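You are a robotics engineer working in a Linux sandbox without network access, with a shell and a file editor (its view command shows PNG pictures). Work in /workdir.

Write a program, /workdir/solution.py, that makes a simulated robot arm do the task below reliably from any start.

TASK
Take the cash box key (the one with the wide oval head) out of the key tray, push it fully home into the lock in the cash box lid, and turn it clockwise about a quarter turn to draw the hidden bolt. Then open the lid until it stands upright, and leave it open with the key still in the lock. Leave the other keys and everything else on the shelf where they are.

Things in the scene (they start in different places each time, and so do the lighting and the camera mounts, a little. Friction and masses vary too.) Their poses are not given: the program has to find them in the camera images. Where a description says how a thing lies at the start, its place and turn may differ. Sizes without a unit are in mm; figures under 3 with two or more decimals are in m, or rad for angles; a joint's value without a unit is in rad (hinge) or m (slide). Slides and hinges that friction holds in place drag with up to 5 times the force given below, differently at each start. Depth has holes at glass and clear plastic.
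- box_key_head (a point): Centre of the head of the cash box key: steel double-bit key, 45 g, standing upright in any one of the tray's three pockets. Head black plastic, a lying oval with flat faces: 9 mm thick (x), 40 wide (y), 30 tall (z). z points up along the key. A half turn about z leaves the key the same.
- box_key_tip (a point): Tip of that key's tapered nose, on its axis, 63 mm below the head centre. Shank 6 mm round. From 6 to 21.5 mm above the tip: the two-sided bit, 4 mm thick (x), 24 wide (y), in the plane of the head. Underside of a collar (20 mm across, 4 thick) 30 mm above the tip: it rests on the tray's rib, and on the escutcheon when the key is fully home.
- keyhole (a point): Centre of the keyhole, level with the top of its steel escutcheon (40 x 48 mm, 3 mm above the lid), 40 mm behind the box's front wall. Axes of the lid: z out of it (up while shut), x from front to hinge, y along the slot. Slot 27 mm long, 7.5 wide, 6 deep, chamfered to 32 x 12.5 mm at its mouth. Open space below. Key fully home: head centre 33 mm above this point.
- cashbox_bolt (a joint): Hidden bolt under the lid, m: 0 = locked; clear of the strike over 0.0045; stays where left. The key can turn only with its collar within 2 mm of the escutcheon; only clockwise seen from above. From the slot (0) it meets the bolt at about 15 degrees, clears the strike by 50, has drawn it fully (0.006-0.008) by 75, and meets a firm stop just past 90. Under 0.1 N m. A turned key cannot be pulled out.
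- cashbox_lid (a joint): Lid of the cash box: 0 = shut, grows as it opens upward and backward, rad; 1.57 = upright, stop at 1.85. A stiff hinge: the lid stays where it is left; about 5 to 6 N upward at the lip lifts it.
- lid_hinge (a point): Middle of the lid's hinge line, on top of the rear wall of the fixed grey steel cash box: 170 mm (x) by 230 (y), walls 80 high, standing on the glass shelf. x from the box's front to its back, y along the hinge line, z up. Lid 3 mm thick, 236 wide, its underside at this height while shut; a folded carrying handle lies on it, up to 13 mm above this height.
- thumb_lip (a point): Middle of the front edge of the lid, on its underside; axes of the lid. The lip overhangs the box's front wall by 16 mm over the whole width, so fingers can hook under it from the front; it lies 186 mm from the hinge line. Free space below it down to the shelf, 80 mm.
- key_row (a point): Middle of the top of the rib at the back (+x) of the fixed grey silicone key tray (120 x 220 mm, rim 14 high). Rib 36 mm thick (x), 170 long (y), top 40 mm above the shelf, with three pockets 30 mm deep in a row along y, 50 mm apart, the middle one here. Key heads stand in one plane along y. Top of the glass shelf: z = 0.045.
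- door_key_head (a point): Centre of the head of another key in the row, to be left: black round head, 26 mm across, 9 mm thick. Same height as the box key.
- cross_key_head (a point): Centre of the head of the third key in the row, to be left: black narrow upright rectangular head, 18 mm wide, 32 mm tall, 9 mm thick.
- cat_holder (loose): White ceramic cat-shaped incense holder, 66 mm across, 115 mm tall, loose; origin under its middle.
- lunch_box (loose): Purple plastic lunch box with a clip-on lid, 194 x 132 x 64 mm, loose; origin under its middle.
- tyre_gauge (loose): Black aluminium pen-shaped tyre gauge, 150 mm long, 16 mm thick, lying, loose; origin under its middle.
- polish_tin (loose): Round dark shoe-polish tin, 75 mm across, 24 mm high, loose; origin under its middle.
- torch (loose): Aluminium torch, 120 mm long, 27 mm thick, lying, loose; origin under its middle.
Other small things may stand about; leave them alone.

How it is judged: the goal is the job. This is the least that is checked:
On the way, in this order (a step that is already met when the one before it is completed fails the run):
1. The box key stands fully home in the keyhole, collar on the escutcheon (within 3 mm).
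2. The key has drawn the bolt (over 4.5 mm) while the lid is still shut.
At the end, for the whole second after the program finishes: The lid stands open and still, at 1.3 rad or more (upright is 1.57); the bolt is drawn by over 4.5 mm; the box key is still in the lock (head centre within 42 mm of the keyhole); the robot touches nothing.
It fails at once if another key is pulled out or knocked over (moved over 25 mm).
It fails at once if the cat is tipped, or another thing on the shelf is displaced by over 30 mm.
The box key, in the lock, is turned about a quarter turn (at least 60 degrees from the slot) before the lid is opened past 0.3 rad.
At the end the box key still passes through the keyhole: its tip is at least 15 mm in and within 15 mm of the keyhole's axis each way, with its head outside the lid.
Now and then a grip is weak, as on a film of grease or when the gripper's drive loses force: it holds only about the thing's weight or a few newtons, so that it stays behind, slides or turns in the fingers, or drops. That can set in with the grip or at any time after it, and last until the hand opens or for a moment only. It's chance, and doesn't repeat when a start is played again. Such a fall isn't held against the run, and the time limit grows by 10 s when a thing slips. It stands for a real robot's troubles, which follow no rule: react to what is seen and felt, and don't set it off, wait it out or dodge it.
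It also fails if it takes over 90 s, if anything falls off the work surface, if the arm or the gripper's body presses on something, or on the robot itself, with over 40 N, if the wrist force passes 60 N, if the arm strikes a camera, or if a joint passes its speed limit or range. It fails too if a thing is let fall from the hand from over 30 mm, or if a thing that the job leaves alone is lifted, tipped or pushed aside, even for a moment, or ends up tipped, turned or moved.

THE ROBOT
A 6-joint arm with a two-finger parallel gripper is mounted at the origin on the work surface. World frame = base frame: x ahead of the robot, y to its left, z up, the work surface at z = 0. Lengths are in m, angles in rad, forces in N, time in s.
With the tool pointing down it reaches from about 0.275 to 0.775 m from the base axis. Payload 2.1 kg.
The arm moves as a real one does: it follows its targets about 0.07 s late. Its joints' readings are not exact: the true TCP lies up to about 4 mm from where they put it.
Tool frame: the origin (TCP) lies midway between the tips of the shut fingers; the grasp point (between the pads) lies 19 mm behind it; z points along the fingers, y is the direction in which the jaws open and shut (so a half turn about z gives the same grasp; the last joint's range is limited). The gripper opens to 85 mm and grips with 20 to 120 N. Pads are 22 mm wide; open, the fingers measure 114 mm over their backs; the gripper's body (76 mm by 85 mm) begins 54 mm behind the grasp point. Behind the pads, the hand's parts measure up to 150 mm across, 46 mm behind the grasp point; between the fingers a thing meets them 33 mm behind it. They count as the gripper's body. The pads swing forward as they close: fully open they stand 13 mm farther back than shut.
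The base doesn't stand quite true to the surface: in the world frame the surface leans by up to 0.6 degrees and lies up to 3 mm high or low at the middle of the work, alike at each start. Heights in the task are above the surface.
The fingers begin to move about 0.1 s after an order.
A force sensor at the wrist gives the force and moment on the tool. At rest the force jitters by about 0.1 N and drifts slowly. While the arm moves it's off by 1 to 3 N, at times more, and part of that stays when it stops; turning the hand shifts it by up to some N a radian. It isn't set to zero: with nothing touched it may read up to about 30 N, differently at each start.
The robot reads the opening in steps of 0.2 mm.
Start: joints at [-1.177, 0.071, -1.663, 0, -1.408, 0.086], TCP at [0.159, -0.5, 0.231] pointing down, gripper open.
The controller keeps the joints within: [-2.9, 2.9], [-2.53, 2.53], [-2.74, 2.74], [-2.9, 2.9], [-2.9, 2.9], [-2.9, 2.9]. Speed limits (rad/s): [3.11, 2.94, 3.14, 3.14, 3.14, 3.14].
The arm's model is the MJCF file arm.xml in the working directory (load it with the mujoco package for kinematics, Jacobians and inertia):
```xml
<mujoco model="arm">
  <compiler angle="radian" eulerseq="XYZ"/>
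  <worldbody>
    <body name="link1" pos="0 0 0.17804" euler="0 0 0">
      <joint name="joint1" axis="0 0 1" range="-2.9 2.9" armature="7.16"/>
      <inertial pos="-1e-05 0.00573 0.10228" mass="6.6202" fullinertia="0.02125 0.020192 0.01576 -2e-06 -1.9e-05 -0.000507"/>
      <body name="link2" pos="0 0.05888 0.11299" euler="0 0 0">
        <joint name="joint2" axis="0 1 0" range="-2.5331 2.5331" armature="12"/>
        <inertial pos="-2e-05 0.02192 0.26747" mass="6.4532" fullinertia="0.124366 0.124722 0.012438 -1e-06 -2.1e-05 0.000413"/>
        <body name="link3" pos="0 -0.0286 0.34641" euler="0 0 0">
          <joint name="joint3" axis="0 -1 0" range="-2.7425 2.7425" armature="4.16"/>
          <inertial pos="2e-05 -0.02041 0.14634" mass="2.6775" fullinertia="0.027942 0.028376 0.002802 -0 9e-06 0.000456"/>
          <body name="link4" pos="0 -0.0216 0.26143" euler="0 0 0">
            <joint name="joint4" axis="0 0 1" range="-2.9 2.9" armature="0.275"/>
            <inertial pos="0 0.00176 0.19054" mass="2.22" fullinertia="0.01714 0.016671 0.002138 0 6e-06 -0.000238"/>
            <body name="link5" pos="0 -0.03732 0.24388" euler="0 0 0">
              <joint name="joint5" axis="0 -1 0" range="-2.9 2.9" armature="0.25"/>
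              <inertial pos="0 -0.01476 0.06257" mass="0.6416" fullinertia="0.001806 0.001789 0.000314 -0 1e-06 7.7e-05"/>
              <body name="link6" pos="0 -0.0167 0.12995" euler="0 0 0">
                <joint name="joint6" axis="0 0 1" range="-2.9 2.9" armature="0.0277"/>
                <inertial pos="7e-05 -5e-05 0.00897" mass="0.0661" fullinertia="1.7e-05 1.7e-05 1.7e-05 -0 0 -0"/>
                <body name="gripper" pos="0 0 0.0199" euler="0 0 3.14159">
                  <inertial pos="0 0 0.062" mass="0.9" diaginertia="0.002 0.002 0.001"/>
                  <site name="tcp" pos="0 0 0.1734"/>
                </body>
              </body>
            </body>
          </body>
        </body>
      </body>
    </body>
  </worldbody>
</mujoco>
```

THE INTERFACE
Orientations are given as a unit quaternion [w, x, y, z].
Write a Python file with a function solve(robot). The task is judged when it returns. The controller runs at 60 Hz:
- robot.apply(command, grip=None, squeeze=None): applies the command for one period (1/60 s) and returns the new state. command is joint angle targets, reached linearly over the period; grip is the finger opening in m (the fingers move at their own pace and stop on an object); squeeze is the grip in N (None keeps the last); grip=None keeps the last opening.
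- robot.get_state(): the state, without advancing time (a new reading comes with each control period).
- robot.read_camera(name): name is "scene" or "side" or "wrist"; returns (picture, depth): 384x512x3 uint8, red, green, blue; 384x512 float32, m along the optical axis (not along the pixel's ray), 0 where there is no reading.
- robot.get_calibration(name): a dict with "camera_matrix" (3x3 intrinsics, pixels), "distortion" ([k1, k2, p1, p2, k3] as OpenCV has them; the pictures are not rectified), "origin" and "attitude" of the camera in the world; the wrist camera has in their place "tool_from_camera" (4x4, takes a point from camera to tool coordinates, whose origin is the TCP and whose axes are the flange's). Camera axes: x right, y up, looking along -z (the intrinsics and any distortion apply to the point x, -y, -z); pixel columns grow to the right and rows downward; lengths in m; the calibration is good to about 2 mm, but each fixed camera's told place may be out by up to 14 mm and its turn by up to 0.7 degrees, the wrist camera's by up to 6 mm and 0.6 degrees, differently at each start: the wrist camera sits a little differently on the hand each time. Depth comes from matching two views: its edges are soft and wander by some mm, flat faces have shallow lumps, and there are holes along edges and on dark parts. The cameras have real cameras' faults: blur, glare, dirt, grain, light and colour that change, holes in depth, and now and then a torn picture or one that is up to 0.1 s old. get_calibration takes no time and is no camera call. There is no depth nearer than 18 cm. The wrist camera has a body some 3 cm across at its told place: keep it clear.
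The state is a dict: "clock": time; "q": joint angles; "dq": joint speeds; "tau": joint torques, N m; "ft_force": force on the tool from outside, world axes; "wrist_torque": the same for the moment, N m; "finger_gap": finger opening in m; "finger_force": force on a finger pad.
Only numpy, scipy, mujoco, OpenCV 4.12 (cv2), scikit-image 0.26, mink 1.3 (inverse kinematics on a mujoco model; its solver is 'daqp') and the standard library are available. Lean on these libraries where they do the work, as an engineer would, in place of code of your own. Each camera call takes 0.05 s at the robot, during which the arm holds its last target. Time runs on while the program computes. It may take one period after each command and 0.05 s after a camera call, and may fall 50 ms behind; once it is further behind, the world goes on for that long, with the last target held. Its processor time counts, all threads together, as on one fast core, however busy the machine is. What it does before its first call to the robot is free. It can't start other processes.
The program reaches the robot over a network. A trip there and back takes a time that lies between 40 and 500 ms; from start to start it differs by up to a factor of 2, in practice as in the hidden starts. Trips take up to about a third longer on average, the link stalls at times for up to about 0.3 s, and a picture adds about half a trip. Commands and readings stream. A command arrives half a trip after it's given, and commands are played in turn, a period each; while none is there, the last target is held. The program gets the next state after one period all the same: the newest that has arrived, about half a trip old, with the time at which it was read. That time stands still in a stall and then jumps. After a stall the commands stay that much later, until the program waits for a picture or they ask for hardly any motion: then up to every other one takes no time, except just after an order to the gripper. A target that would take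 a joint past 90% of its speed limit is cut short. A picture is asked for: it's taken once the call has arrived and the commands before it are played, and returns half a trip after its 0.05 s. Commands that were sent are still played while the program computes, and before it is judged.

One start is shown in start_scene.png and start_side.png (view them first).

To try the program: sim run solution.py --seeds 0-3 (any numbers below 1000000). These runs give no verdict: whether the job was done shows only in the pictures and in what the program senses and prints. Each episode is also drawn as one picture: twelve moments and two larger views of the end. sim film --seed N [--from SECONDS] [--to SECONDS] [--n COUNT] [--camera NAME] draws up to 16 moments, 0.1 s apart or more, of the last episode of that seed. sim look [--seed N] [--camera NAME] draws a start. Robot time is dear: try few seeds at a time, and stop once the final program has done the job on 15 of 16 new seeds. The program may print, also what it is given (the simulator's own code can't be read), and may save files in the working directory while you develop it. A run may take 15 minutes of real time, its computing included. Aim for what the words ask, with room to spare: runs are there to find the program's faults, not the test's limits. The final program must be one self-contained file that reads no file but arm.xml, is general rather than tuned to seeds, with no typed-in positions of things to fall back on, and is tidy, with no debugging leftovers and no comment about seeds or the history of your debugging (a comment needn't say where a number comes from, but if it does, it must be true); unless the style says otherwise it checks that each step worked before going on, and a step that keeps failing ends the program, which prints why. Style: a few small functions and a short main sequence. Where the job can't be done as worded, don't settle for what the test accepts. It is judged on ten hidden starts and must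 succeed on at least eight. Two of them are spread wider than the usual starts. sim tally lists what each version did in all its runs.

View /workdir/start_scene.png

View /workdir/start_side.png

```bash
cd /workdir; ls -la; sim --help; sim run --help; sim look --help; sim film --help; nproc; python -V
```

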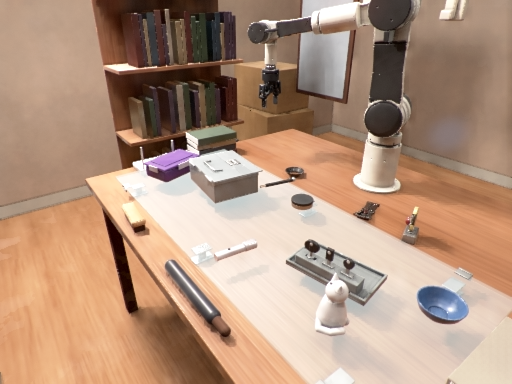

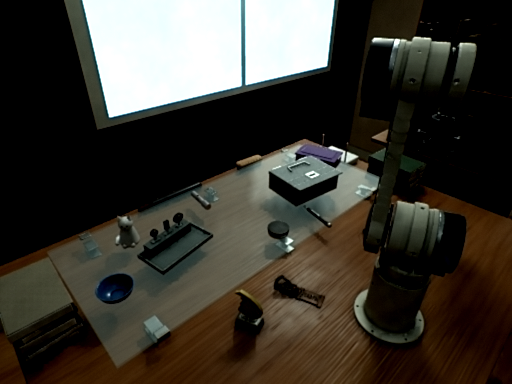

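```text
total 440
drwxr-xr-x  3 agent agent   4096 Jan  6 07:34 .
drwxr-xr-x 23 root  root    4096 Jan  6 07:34 ..
-rw-r--r--  1 agent agent   2074 Jan  1  1970 arm.xml
drwxr-xr-x  2 agent agent   4096 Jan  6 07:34 pics
-rw-r--r--  1 agent agent 263849 Jan  1  1970 start_scene.png
-rw-r--r--  1 agent agent 167303 Jan  1  1970 start_side.png
usage: sim [-h] {run,look,film,tally} ...

positional arguments:
  {run,look,film,tally}

options:
  -h, --help            show this help message and exit
usage: sim run [-h] [--seeds SEEDS] [--film] program

positional arguments:
  program

options:
  -h, --help     show this help message and exit
  --seeds SEEDS
  --film
usage: sim look [-h] [--seed SEED] [--camera CAMERA]

options:
  -h, --help       show this help message and exit
  --seed SEED
  --camera CAMERA
usage: sim film [-h] [--seed SEED] [--from START] [--to STOP] [--n N]
                [--camera CAMERA]

options:
  -h, --help       show this help message and exit
  --seed SEED
  --from START
  --to STOP
  --n N
  --camera CAMERA
4
Python 3.13.15
```

```bash
cd /workdir; for s in 1 2 3 4; do sim look --seed $s; done; sim look --seed 1 --camera wrist; ls pics; sim tally
```

```text
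picture: /workdir/pics/look_1.png
picture: /workdir/pics/look_2.png
picture: /workdir/pics/look_3.png
picture: /workdir/pics/look_4.png
picture: /workdir/pics/look_5.png
look_1.png
look_2.png
look_3.png
look_4.png
look_5.png
no runs yet
```

```bash
cd /workdir; python -c "
import cv2,numpy as np
I=[cv2.imread(f'pics/look_{i}.png') for i in range(1,6)]
print([i.shape for i in I])
cv2.imwrite('m.png',np.vstack([np.hstack(I[:2]),np.hstack(I[2:4])]))"
```

View /workdir/m.png

View /workdir/pics/look_5.png

```text
[(384, 512, 3), (384, 512, 3), (384, 512, 3), (384, 512, 3), (384, 512, 3)]
```

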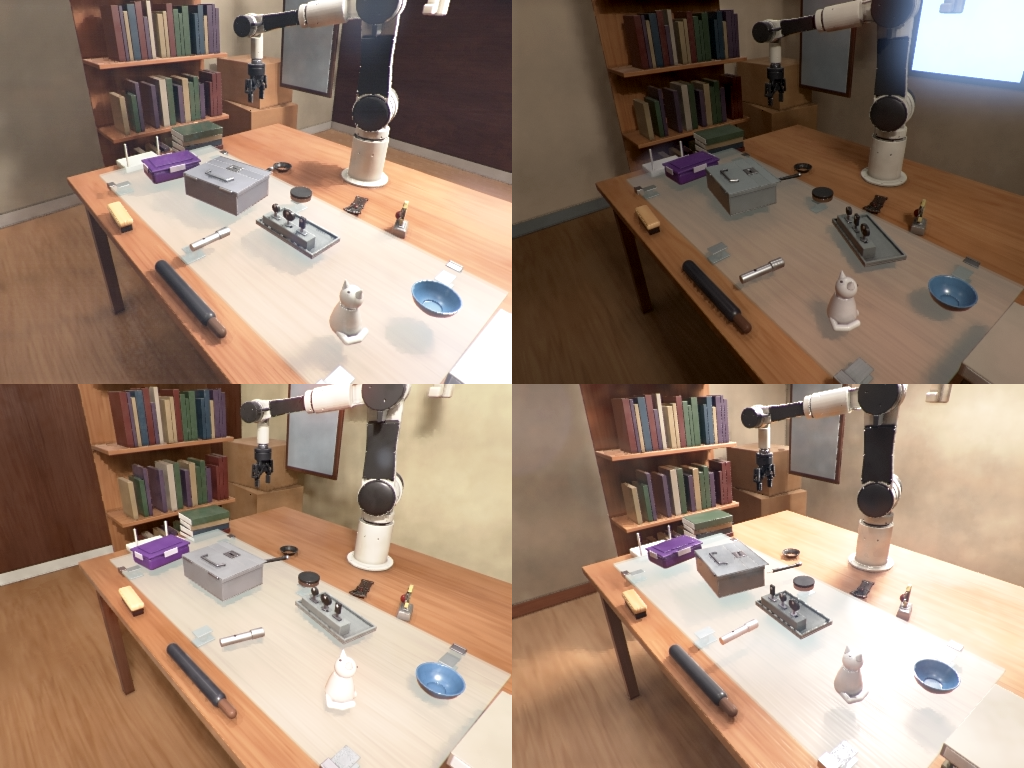

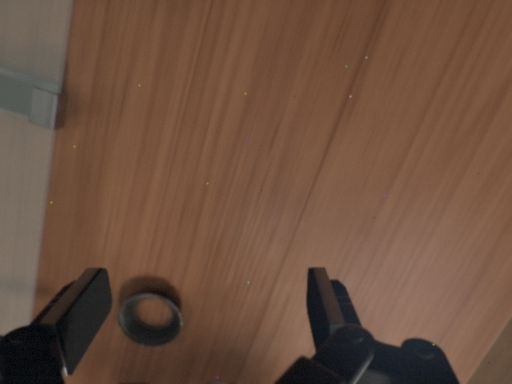

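```bash
cd /workdir; mkdir -p d; cat > cap0.py <<'E'
import numpy as np, pickle, time, os
def solve(robot):
    D={}
    for n in ['scene','side','wrist']:
        D[n]=(robot.read_camera(n),robot.get_calibration(n))
        print(n,D[n][1],robot.get_state()['clock'])
    D['s']=robot.get_state();print(D['s'])
    k=len(os.listdir('/workdir/d'))
    pickle.dump(D,open(f'/workdir/d/c{k}_{os.getpid()}.pkl','wb'))
E
time sim run cap0.py --seeds 0-2; ls d pics
```

```text
seed 0: ran (2.28 s)
  peaks (forces smoothed over 0.04 s; joint_speed as a share of its limit): {'wrist_N': 0.03, 'joint_speed': 0.0}
  printed:
    scene {'camera_matrix': array([[347.288,   0.   , 252.364],
           [  0.   , 346.856, 193.084],
           [  0.   ,   0.   ,   1.   ]]), 'distortion': array([-0.05518,  0.06231, -0.00017,  0.00153, -0.02112]), 'origin': array([1.16845768, 0.7084767 , 0.65913231]), 'attitude': array([0.2824955 , 0.17074956, 0.47260361, 0.81712099])} 0.225
    side {'camera_matrix': array([[341.26933333,   0.        , 255.5       ],
           [  0.        , 341.26933333, 191.5       ],
           [  0.        ,   0.        ,   1.        ]]), 'distortion': array([-0.05,  0.06,  0.  ,  0.  ,  0.  ]), 'origin': array([-0.19863652,  0.69359829,  0.77957386]), 'attitude': array([-0.35380714, -0.18922926,  0.44663786,  0.79970458])} 0.575
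    wrist {'camera_matrix': array([[345.92,   0.  , 256.3 ],
           [  0.  , 345.76, 191.82],
           [  0.  ,   0.  ,   1.  ]]), 'distortion': array([-0.028 ,  0.0185,  0.    ,  0.    ,  0.    ]), 'tool_from_camera': array([[ 5.31383999e-06,  9.44506165e-01,  3.28493691e-01,
             8.58576713e-02],
           [ 9.99999997e-01, -3.23741573e-05,  7.69078734e-05,
             1.62101128e-02],
           [ 8.32746670e-05,  3.28493689e-01, -9.44506162e-01,
            -1.43453432e-01],
           [ 0.00000000e+00,  0.00000000e+00,  0.00000000e+00,
             1.00000000e+00]])} 0.875
    {'clock': 0.875, 'q': array([-1.17649723e+00,  7.05995625e-02, -1.66375165e+00,  6.70026503e-05,
           -1.40768786e+00,  8.65008319e-02]), 'dq': array([-5.43178139e-04,  1.20307993e-04,  6.92305671e-04, -7.00297538e-04,
           -1.18905282e-03,  3.22212527e-05]), 'tau': array([-5.53468327e-02, -2.79899325e+01,  2.13693606e+01, -7.73293555e-01,
           -5.71065741e-03,  4.86238443e-03]), 'ft_force': array([  8.07346966,  15.85853917, -26.19511858]), 'wrist_torque': array([ 0.53064654, -0.01718104,  0.1514995 ]), 'finger_force': 0.0, 'finger_gap': 0.085408}
seed 1: ran (2.53 s)
  peaks (forces smoothed over 0.04 s; joint_speed as a share of its limit): {'wrist_N': 0.03, 'joint_speed': 0.0}
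  printed:
    scene {'camera_matrix': array([[347.288,   0.   , 252.364],
           [  0.   , 346.856, 193.084],
           [  0.   ,   0.   ,   1.   ]]), 'distortion': array([-0.05518,  0.06231, -0.00017,  0.00153, -0.02112]), 'origin': array([1.17485869, 0.6894117 , 0.61311125]), 'attitude': array([0.28998561, 0.1743588 , 0.47772883, 0.81072962])} 0.275
    side {'camera_matrix': array([[341.26933333,   0.        , 255.5       ],
           [  0.        , 341.26933333, 191.5       ],
           [  0.        ,   0.        ,   1.        ]]), 'distortion': array([-0.05,  0.06,  0.  ,  0.  ,  0.  ]), 'origin': array([-0.19889565,  0.70709159,  0.79495638]), 'attitude': array([-0.33589541, -0.19548021,  0.44256726,  0.80814354])} 0.7333
    wrist {'camera_matrix': array([[345.92,   0.  , 256.3 ],
           [  0.  , 345.76, 191.82],
           [  0.  ,   0.  ,   1.  ]]), 'distortion': array([-0.028 ,  0.0185,  0.    ,  0.    ,  0.    ]), 'tool_from_camera': array([[ 5.31383999e-06,  9.44506165e-01,  3.28493691e-01,
             8.58576554e-02],
           [ 9.99999997e-01, -3.23741573e-05,  7.69078734e-05,
             1.62157219e-02],
           [ 8.32746670e-05,  3.28493689e-01, -9.44506162e-01,
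            -1.43460134e-01],
           [ 0.00000000e+00,  0.00000000e+00,  0.00000000e+00,
             1.00000000e+00]])} 1.0917
    {'clock': 1.0917, 'q': array([-1.17651064e+00,  7.05998361e-02, -1.66374579e+00,  6.70499479e-05,
           -1.40771022e+00,  8.64950492e-02]), 'dq': array([-0.00015746, -0.00060703,  0.00046208, -0.0010673 ,  0.00016781,
           -0.00034507]), 'tau': array([-9.33583291e-02, -2.79406026e+01,  2.13814139e+01, -7.92866639e-01,
            1.24647320e-03, -1.09267958e-02]), 'ft_force': array([  2.38927886, -14.61549991,  -6.51951049]), 'wrist_torque': array([ 0.04426703, -0.00929036,  0.03377208]), 'finger_force': 0.0, 'finger_gap': 0.085408}
seed 2: ran (2.32 s)
  peaks (forces smoothed over 0.04 s; joint_speed as a share of its limit): {'wrist_N': 0.03, 'joint_speed': 0.0}
  printed:
    scene {'camera_matrix': array([[347.288,   0.   , 252.364],
           [  0.   , 346.856, 193.084],
           [  0.   ,   0.   ,   1.   ]]), 'distortion': array([-0.05518,  0.06231, -0.00017,  0.00153, -0.02112]), 'origin': array([1.18527296, 0.72108522, 0.63702658]), 'attitude': array([0.2913349 , 0.15964712, 0.48130544, 0.8111608 ])} 0.2667
    side {'camera_matrix': array([[341.26933333,   0.        , 255.5       ],
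           [  0.        , 341.26933333, 191.5       ],
           [  0.        ,   0.        ,   1.        ]]), 'distortion': array([-0.05,  0.06,  0.  ,  0.  ,  0.  ]), 'origin': array([-0.20048283,  0.71594519,  0.81812534]), 'attitude': array([-0.34628321, -0.1940781 ,  0.4438222 ,  0.80339498])} 0.6
    wrist {'camera_matrix': array([[345.92,   0.  , 256.3 ],
           [  0.  , 345.76, 191.82],
           [  0.  ,   0.  ,   1.  ]]), 'distortion': array([-0.028 ,  0.0185,  0.    ,  0.    ,  0.    ]), 'tool_from_camera': array([[ 5.31383999e-06,  9.44506165e-01,  3.28493691e-01,
             8.58532300e-02],
           [ 9.99999997e-01, -3.23741573e-05,  7.69078734e-05,
             1.62159747e-02],
           [ 8.32746670e-05,  3.28493689e-01, -9.44506162e-01,
            -1.43465186e-01],
           [ 0.00000000e+00,  0.00000000e+00,  0.00000000e+00,
             1.00000000e+00]])} 0.9333
    {'clock': 0.9333, 'q': array([-1.17650004e+00,  7.05952232e-02, -1.66375303e+00,  6.03986003e-05,
           -1.40771165e+00,  8.65141181e-02]), 'dq': array([ 0.00035697,  0.00132945, -0.00064995,  0.00035032,  0.00023338,
           -0.0011183 ]), 'tau': array([-6.92423824e-02, -2.79170805e+01,  2.14175543e+01, -7.92988990e-01,
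            6.63926554e-02, -2.77307885e-02]), 'ft_force': array([ -0.92067208,  -5.79246408, -22.36696482]), 'wrist_torque': array([ 0.11082174, -0.34682205,  0.08172444]), 'finger_force': 0.0, 'finger_gap': 0.085408}
3 run
d:
c0_1227.pkl
c1_1226.pkl
c2_1225.pkl

pics:
look_1.png
look_2.png
look_3.png
look_4.png
look_5.png

real	0m6.788s
user	0m0.035s
sys	0m0.009s
```

```bash
cd /workdir; cat > v.py <<'E'
import numpy as np,cv2,pickle,glob
from scipy.spatial.transform import Rotation as Ro
def cloud(depth,cal,T):
    v,u=np.mgrid[:384,:512]
    xy=cv2.undistortPoints(np.stack([u,v],-1).reshape(-1,1,2).astype(np.float32),cal['camera_matrix'],cal['distortion']).reshape(384,512,2)
    P=np.stack([xy[...,0],-xy[...,1],-np.ones((384,512))],-1)*depth[...,None]
    return P@T[:3,:3].T+T[:3,3]
def fixedT(c):
    T=np.eye(4);T[:3,:3]=Ro.from_quat(c['attitude'],scalar_first=True).as_matrix();T[:3,3]=c['origin'];return T
def top(P,ok,rgb,res=.003):
    H=np.zeros((int(.8/res),int(1.4/res)));C=np.zeros(H.shape+(3,),np.uint8)
    p=P[ok];c=rgb[ok];o=np.argsort(p[:,2]);p=p[o];c=c[o]
    i=((.95-p[:,0])/res).astype(int);j=((.7-p[:,1])/res).astype(int)
    m=(i>=0)&(j>=0)&(i<H.shape[0])&(j<H.shape[1])&(p[:,2]<.25)
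    H[i[m],j[m]]=p[m,2]+.02;C[i[m],j[m]]=c[m][:,::-1]
    return cv2.applyColorMap(np.clip(H/.18*255,0,255).astype(np.uint8),cv2.COLORMAP_TURBO),C
if __name__=='__main__':
  rows=[]
  for f in sorted(glob.glob('d/c*')):
    D=pickle.load(open(f,'rb'));r=[]
    for n in['scene','side']:
        (rgb,d),c=D[n];P=cloud(d,c,fixedT(c));h,C=top(P,d>0,rgb);r+=[h]
    rows.append(np.hstack(r+[C]))
  cv2.imwrite('m.png',np.vstack(rows))
E
python v.py
```

View /workdir/m.png

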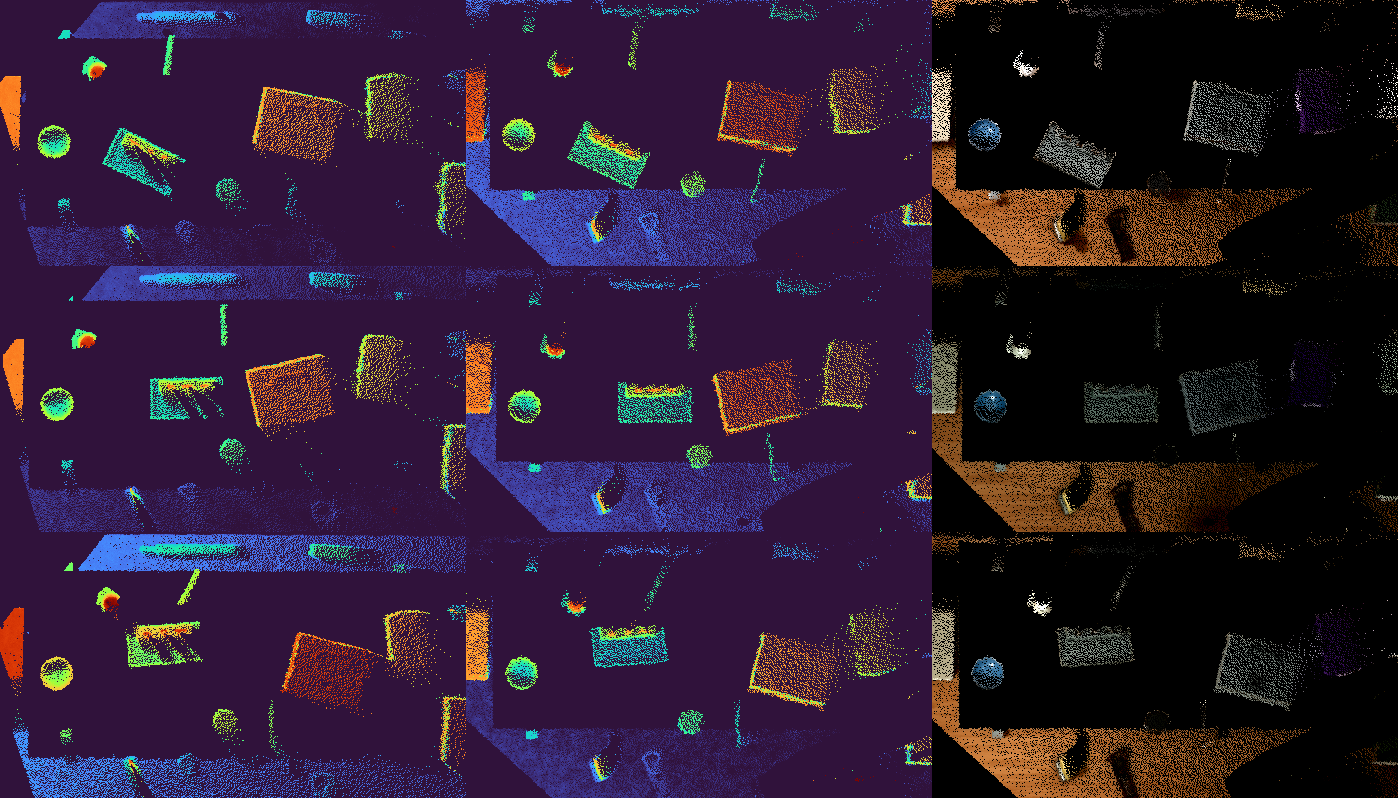

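```bash
cd /workdir; cat > base.py <<'E'
import cv2
import mink
import mujoco
import numpy as np
from scipy.optimize import least_squares
from scipy.spatial.transform import Rotation, Slerp

cv2.setNumThreads(1)
DT = 1 / 60
SHELF = 0.045
UP = np.array([0.0, 0.0, 1.0])
MODEL = mujoco.MjModel.from_xml_path("arm.xml")

class Failure(Exception):
    pass

def frame(position, yaw=0.0, pitch=0.0):
    T = np.eye(4)
    T[:3, :3] = Rotation.from_euler("ZY", [yaw, pitch]).as_matrix()
    T[:3, 3] = position
    return T

def tool_pose(position, yaw, tilt=0.0):
    """Tool pointing down with its x axis (the camera's side) at yaw; tilt swings the fingers that way."""
    return frame(position, yaw, -tilt) @ np.diag([1.0, -1, -1, 1])

def place(T, points):
    return np.asarray(points) @ T[:3, :3].T + T[:3, 3]

def heading(T):
    return np.arctan2(T[1, 0], T[0, 0])

class Arm:
    def __init__(self, robot):
        self.robot = robot
        self.config = mink.Configuration(MODEL)
        self.task = mink.FrameTask("tcp", "site", position_cost=1.0, orientation_cost=0.3)
        self.limits = [mink.ConfigurationLimit(MODEL)]
        self.state = robot.get_state()
        self.q = np.array(self.state["q"])
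    def fk(self, q):
        self.config.update(q)
        return self.config.get_transform_frame_to_world("tcp", "site").as_matrix()
    @property
    def pose(self):
        return self.fk(self.q)
    def ik(self, T, q):
        self.config.update(q)
        self.task.set_target(mink.SE3.from_matrix(T))
        for _ in range(40):
            if np.abs(self.task.compute_error(self.config)).max() < 2e-5:
                return self.config.q
            v = mink.solve_ik(self.config, [self.task], 1.0, "daqp", damping=1e-6, limits=self.limits)
            self.config.integrate_inplace(v, min(1.0, 0.4 / np.abs(v).max()))
        raise Failure("pose out of reach")
    def send(self, q, **kw):
        self.q = q
        self.state = self.robot.apply(q, **kw)
    def wait(self, t, **kw):
        for _ in range(max(1,round(t / DT))):
            self.send(self.q, **kw); kw={}
    def move(self, T, speed=0.25):
        A = self.pose
        turn = Rotation.from_matrix(T[:3,:3] @ A[:3,:3].T).as_rotvec()
        d = T[:3,3]-A[:3,3]
        dur = 0.25 + max(np.linalg.norm(d)/speed, np.linalg.norm(turn)/1.2)
        n = int(dur/DT)
        for s in np.arange(1,n+1)/n:
            s = s**3*(10-15*s+6*s*s)
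            P = np.eye(4); P[:3,:3]=Rotation.from_rotvec(s*turn).as_matrix()@A[:3,:3]; P[:3,3]=A[:3,3]+s*d
            self.send(self.ik(P,self.q))
E
cat > t.py <<'E'
from base import *
class R:
    def get_state(s): return {'q':[-1.177, 0.071, -1.663, 0, -1.408, 0.086]}
a=Arm(R());print(a.pose.round(3),heading(a.pose))
import time
for y in (-.25,.25):
  q=a.q
  for yaw in (-90,-45,0,45,90,135,180,225,270):
    t=time.time()
    try:
        q0=a.q.copy();q0[0]=np.arctan2(y,.5);q0[5]=np.clip(((q0[0]-np.radians(yaw)+0)+np.pi)%(2*np.pi)-np.pi,-2.8,2.8)
        print(y,yaw,a.ik(tool_pose([.5,y,.25],np.radians(yaw)),q0).round(2),time.time()-t)
    except Failure as e: print(y,yaw,e)
E
python t.py
```

```text
[[ 0.303 -0.953 -0.     0.159]
 [-0.953 -0.303  0.    -0.5  ]
 [-0.     0.    -1.     0.231]
 [ 0.     0.     0.     1.   ]] -1.2629973535098993
-0.25 -90 [-0.38  0.16 -1.53 -0.   -1.45  1.19] 0.0014247894287109375
-0.25 -45 [-0.38  0.16 -1.53 -0.   -1.45  0.4 ] 0.0004494190216064453
-0.25 0 [-0.38  0.16 -1.53 -0.   -1.45 -0.38] 0.00037384033203125
-0.25 45 [-0.38  0.16 -1.53 -0.   -1.45 -1.17] 0.0003333091735839844
-0.25 90 [-0.38  0.16 -1.53 -0.   -1.45 -1.95] 0.0003867149353027344
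-0.25 135 [-0.38  0.16 -1.53 -0.   -1.45 -2.74] 0.00034928321838378906
-0.25 180 [-0.38  0.16 -1.53 -0.   -1.45  2.76] 0.0003437995910644531
-0.25 225 [-0.38  0.16 -1.53 -0.   -1.45  1.97] 0.00031495094299316406
-0.25 270 [-0.38  0.16 -1.53 -0.   -1.45  1.19] 0.0003376007080078125
0.25 -90 [ 0.54  0.16 -1.53 -0.   -1.45  2.12] 0.00031757354736328125
0.25 -45 [ 0.54  0.16 -1.53 -0.   -1.45  1.33] 0.0003101825714111328
0.25 0 [ 0.54  0.16 -1.53 -0.   -1.45  0.54] 0.0003216266632080078
0.25 45 [ 0.54  0.16 -1.53 -0.   -1.45 -0.24] 0.0003070831298828125
0.25 90 [ 0.54  0.16 -1.53 -0.   -1.45 -1.03] 0.0003428459167480469
0.25 135 [ 0.54  0.16 -1.53 -0.   -1.45 -1.81] 0.00032973289489746094
0.25 180 [ 0.54  0.16 -1.53 -0.   -1.45 -2.6 ] 0.00032830238342285156
0.25 225 pose out of reach
0.25 270 [ 0.54  0.16 -1.53 -0.   -1.45  2.12] 0.00032973289489746094
```

```bash
cd /workdir; cat > coarse.py <<'E'
class View:
    def __init__(self, rgb, depth, cal, T):
        self.rgb, self.depth, self.T = rgb, depth, T
        self.K, self.D = cal["camera_matrix"], cal["distortion"]
    def rays(self, px):
        xy = cv2.undistortPoints(np.asarray(px, float).reshape(-1, 1, 2), self.K, self.D)[:, 0]
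        return np.c_[xy[:, 0], -xy[:, 1], -np.ones(len(xy))] @ self.T[:3, :3].T
    def cloud(self):
        v, u = np.nonzero(self.depth)
        return self.T[:3, 3] + self.rays(np.c_[u, v]) * self.depth[v, u, None]

def fixed_view(name, shot, cal):
    T = np.eye(4)
    T[:3, :3] = Rotation.from_quat(cal["attitude"], scalar_first=True).as_matrix()
    T[:3, 3] = cal["origin"]
    return View(*shot, cal, T)

def find_rectangle(points, size, cell=0.005):
    ij = np.round((points[:, :2] + 1) / cell).astype(int)
    grid = np.zeros((int(2.1/cell),) * 2, np.uint8)
    grid[ij[:, 0], ij[:, 1]] = 1
    grid = cv2.morphologyEx(grid, cv2.MORPH_CLOSE, np.ones((3, 3)))
    grid = cv2.morphologyEx(grid, cv2.MORPH_OPEN, np.ones((3, 3)))
    best = (np.inf, None, None)
    for c in cv2.findContours(grid, cv2.RETR_EXTERNAL, cv2.CHAIN_APPROX_SIMPLE)[0]:
        centre, sides, angle = cv2.minAreaRect(c[:, 0, ::-1].copy())
        misfit = np.abs(np.sort(sides) * cell - size).sum()
        yaw = np.radians(angle + 90 * (sides[0] > sides[1]))
        if misfit < best[0]:
            best = misfit, np.array(centre) * cell - 1, (yaw + np.pi / 2) % np.pi - np.pi / 2
    return best
def survey(view):
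    P = view.cloud()
    P = P[(np.hypot(P[:,0],P[:,1])<0.85)&(P[:,0]>0.15)]
    table = P[np.abs(P[:,2])<0.035]
    for tol in (0.02,0.01,0.006):
        A=np.c_[table[:,:2],np.ones(len(table))]
        k=np.linalg.lstsq(A,table[:,2])[0]
        table=table[np.abs(A@k-table[:,2])<tol]
    h=P[:,2]-P[:,:2]@k[:2]-k[2]-SHELF
    return find_rectangle(P[np.abs(h-0.083)<0.02],(0.186,0.236)),find_rectangle(P[(h>-0.015)&(h<0.055)],(0.12,0.22)),k
E
cat base.py coarse.py > t.py; cat >> t.py <<'E'
import glob,pickle
for f in sorted(glob.glob('d/c*')):
    D=pickle.load(open(f,'rb'))
    for n in ['scene','side']: print(n,*survey(fixed_view(n,*D[n])))
E
python t.py
cat base.py coarse.py > cap1.py; cat >> cap1.py <<'E'
import pickle,os
def solve(robot):
    arm=Arm(robot);L=[]
    cal=robot.get_calibration('wrist');X=cal['tool_from_camera']
    F={n:(robot.read_camera(n),robot.get_calibration(n)) for n in ['scene','side']}
    box,tray,_=survey(fixed_view('side',*F['side']));print(box,tray)
    def shot(tag):
        arm.wait(.3);s=robot.read_camera('wrist');st=robot.get_state()
        L.append((tag,s,arm.fk(st['q']),st,arm.pose))
    def look(tag,p,yaw,h):
        T=tool_pose(p+UP*h,yaw);c=T@X
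        hit=c[:3,3]-c[:3,2]*(c[2,3]-p[2])/c[2,2]
        T[:3,3]+=p-hit
        arm.move(T);shot(tag)
    kh=place(frame([*box[1],.131],box[2]),[-.037,0,0])
    for yaw in (-90,0,90): look('box',kh,box[2]+np.radians(yaw),.09)
    k=place(frame([*tray[1],.11],tray[2]),[.04,0,0])
    for yaw in (90,0,-90): look('tray',k,tray[2]+np.radians(yaw),.11)
    arm.move(tool_pose(k+UP*.1,tray[2]-np.pi/2));
    arm.move(tool_pose(k+[.03,0,.07],tray[2],-.45));shot('tilt')
    arm.wait(.8,grip=0);shot('shut')
    pickle.dump((F,cal,L,box,tray),open(f'/workdir/d/w_{box[1][0]:.3f}.pkl','wb'))
E
sim run cap1.py --seeds 0-3; ls d pics
```

```text
scene (np.float64(0.03349991607666017), array([ 0.56889801, -0.19123039]), np.float64(-0.1899883142695984)) (np.float64(0.013298730850219737), array([0.46450027, 0.26650009]), np.float64(-0.463647557351198)) [ 0.00501654  0.0117496  -0.01857306]
side (np.float64(0.029067123413085982), array([ 0.59788467, -0.19557686]), np.float64(-0.1973954973674905)) (np.float64(0.011714210510253897), array([0.4854364 , 0.27026413]), np.float64(-0.43833660803497576)) [ 0.00982521  0.00638443 -0.00952617]
scene (np.float64(0.012397239685058625), array([ 0.56778839, -0.17144234]), np.float64(0.19739556394651792)) (np.float64(0.0050000000000000044), array([0.5525, 0.14  ]), np.float64(0.0)) [ 0.04801886  0.0043064  -0.02442905]
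side (np.float64(0.027903583526611347), array([ 0.56279419, -0.18117638]), np.float64(0.244978679261884)) (np.float64(0.0), array([0.54 , 0.135]), np.float64(0.0)) [-0.00650588 -0.00070614 -0.00622685]
scene (np.float64(0.040274341583251994), array([ 0.52307571, -0.28651955]), np.float64(-0.2525542240749399)) (np.float64(0.012719736099243178), array([0.61253647, 0.2088723 ]), np.float64(0.03224688189803526)) [-0.00500254  0.00817461  0.01023088]
side (np.float64(0.03822998809814454), array([ 0.53328873, -0.29518768]), np.float64(-0.2337431188732193)) (np.float64(0.009990844726562517), array([0.60727737, 0.20984177]), np.float64(0.030293761166463096)) [-0.00515414  0.00483239 -0.01447931]
seed 0: stopped at 16.40 s: the program stopped with an error, or used up its computing time (16.4 s)
  peaks (forces smoothed over 0.04 s; joint_speed as a share of its limit): {'wrist_N': 1.12, 'joint_speed': 0.6}
  printed:
    Traceback (most recent call last):
      File "/workdir/cap1.py", line 132, in solve
        arm.move(tool_pose(k+[.03,0,.07],tray[2],-.45));shot('tilt')
        ~~~~~~~~^^^^^^^^^^^^^^^^^^^^^^^^^^^^^^^^^^^^^^^
      File "/workdir/cap1.py", line 71, in move
        self.send(self.ik(P,self.q))
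                  ~~~~~~~^^^^^^^^^^
      File "/workdir/cap1.py", line 55, in ik
        raise Failure("pose out of reach")
    program.Failure: pose out of reach
    (np.float64(0.03822998809814454), array([ 0.53328873, -0.29518768]), np.float64(-0.2337431188732193)) (np.float64(0.009990844726562517), array([0.60727737, 0.20984177]), np.float64(0.030293761166463096))
seed 1: ran (20.66 s, 0.05 s of it while the program computed)
  peaks (forces smoothed over 0.04 s; joint_speed as a share of its limit): {'wrist_N': 1.13, 'joint_speed': 0.6}
  printed:
    (np.float64(0.027903583526611347), array([ 0.56279419, -0.18117638]), np.float64(0.244978679261884)) (np.float64(0.0), array([0.54 , 0.135]), np.float64(0.0))
seed 2: ran (20.39 s)
  peaks (forces smoothed over 0.04 s; joint_speed as a share of its limit): {'wrist_N': 2.39, 'joint_speed': 0.65}
  printed:
    (np.float64(0.029067123413085982), array([ 0.59788467, -0.19557686]), np.float64(-0.1973954973674905)) (np.float64(0.011714210510253897), array([0.4854364 , 0.27026413]), np.float64(-0.43833660803497576))
seed 3: ran (21.36 s)
  peaks (forces smoothed over 0.04 s; joint_speed as a share of its limit): {'wrist_N': 1.72, 'joint_speed': 0.62}
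  printed:
    (np.float64(0.02217466354370118), array([ 0.59721695, -0.19287605]), np.float64(0.029403289563508572)) (np.float64(0.00810612678527832), array([0.47932693, 0.2041346 ]), np.float64(-0.1973954973674905))
seed 0 drawn, picture: /workdir/pics/film_7_0.png
seed 1 drawn, picture: /workdir/pics/film_7_1.png
seed 2 drawn, picture: /workdir/pics/film_7_2.png
seed 3 drawn, picture: /workdir/pics/film_7_3.png
4 run
d:
c0_1227.pkl
c1_1226.pkl
c2_1225.pkl
w_0.563.pkl
w_0.597.pkl
w_0.598.pkl

pics:
film_7_0.png
film_7_1.png
film_7_2.png
film_7_3.png
look_1.png
look_2.png
look_3.png
look_4.png
look_5.png
```

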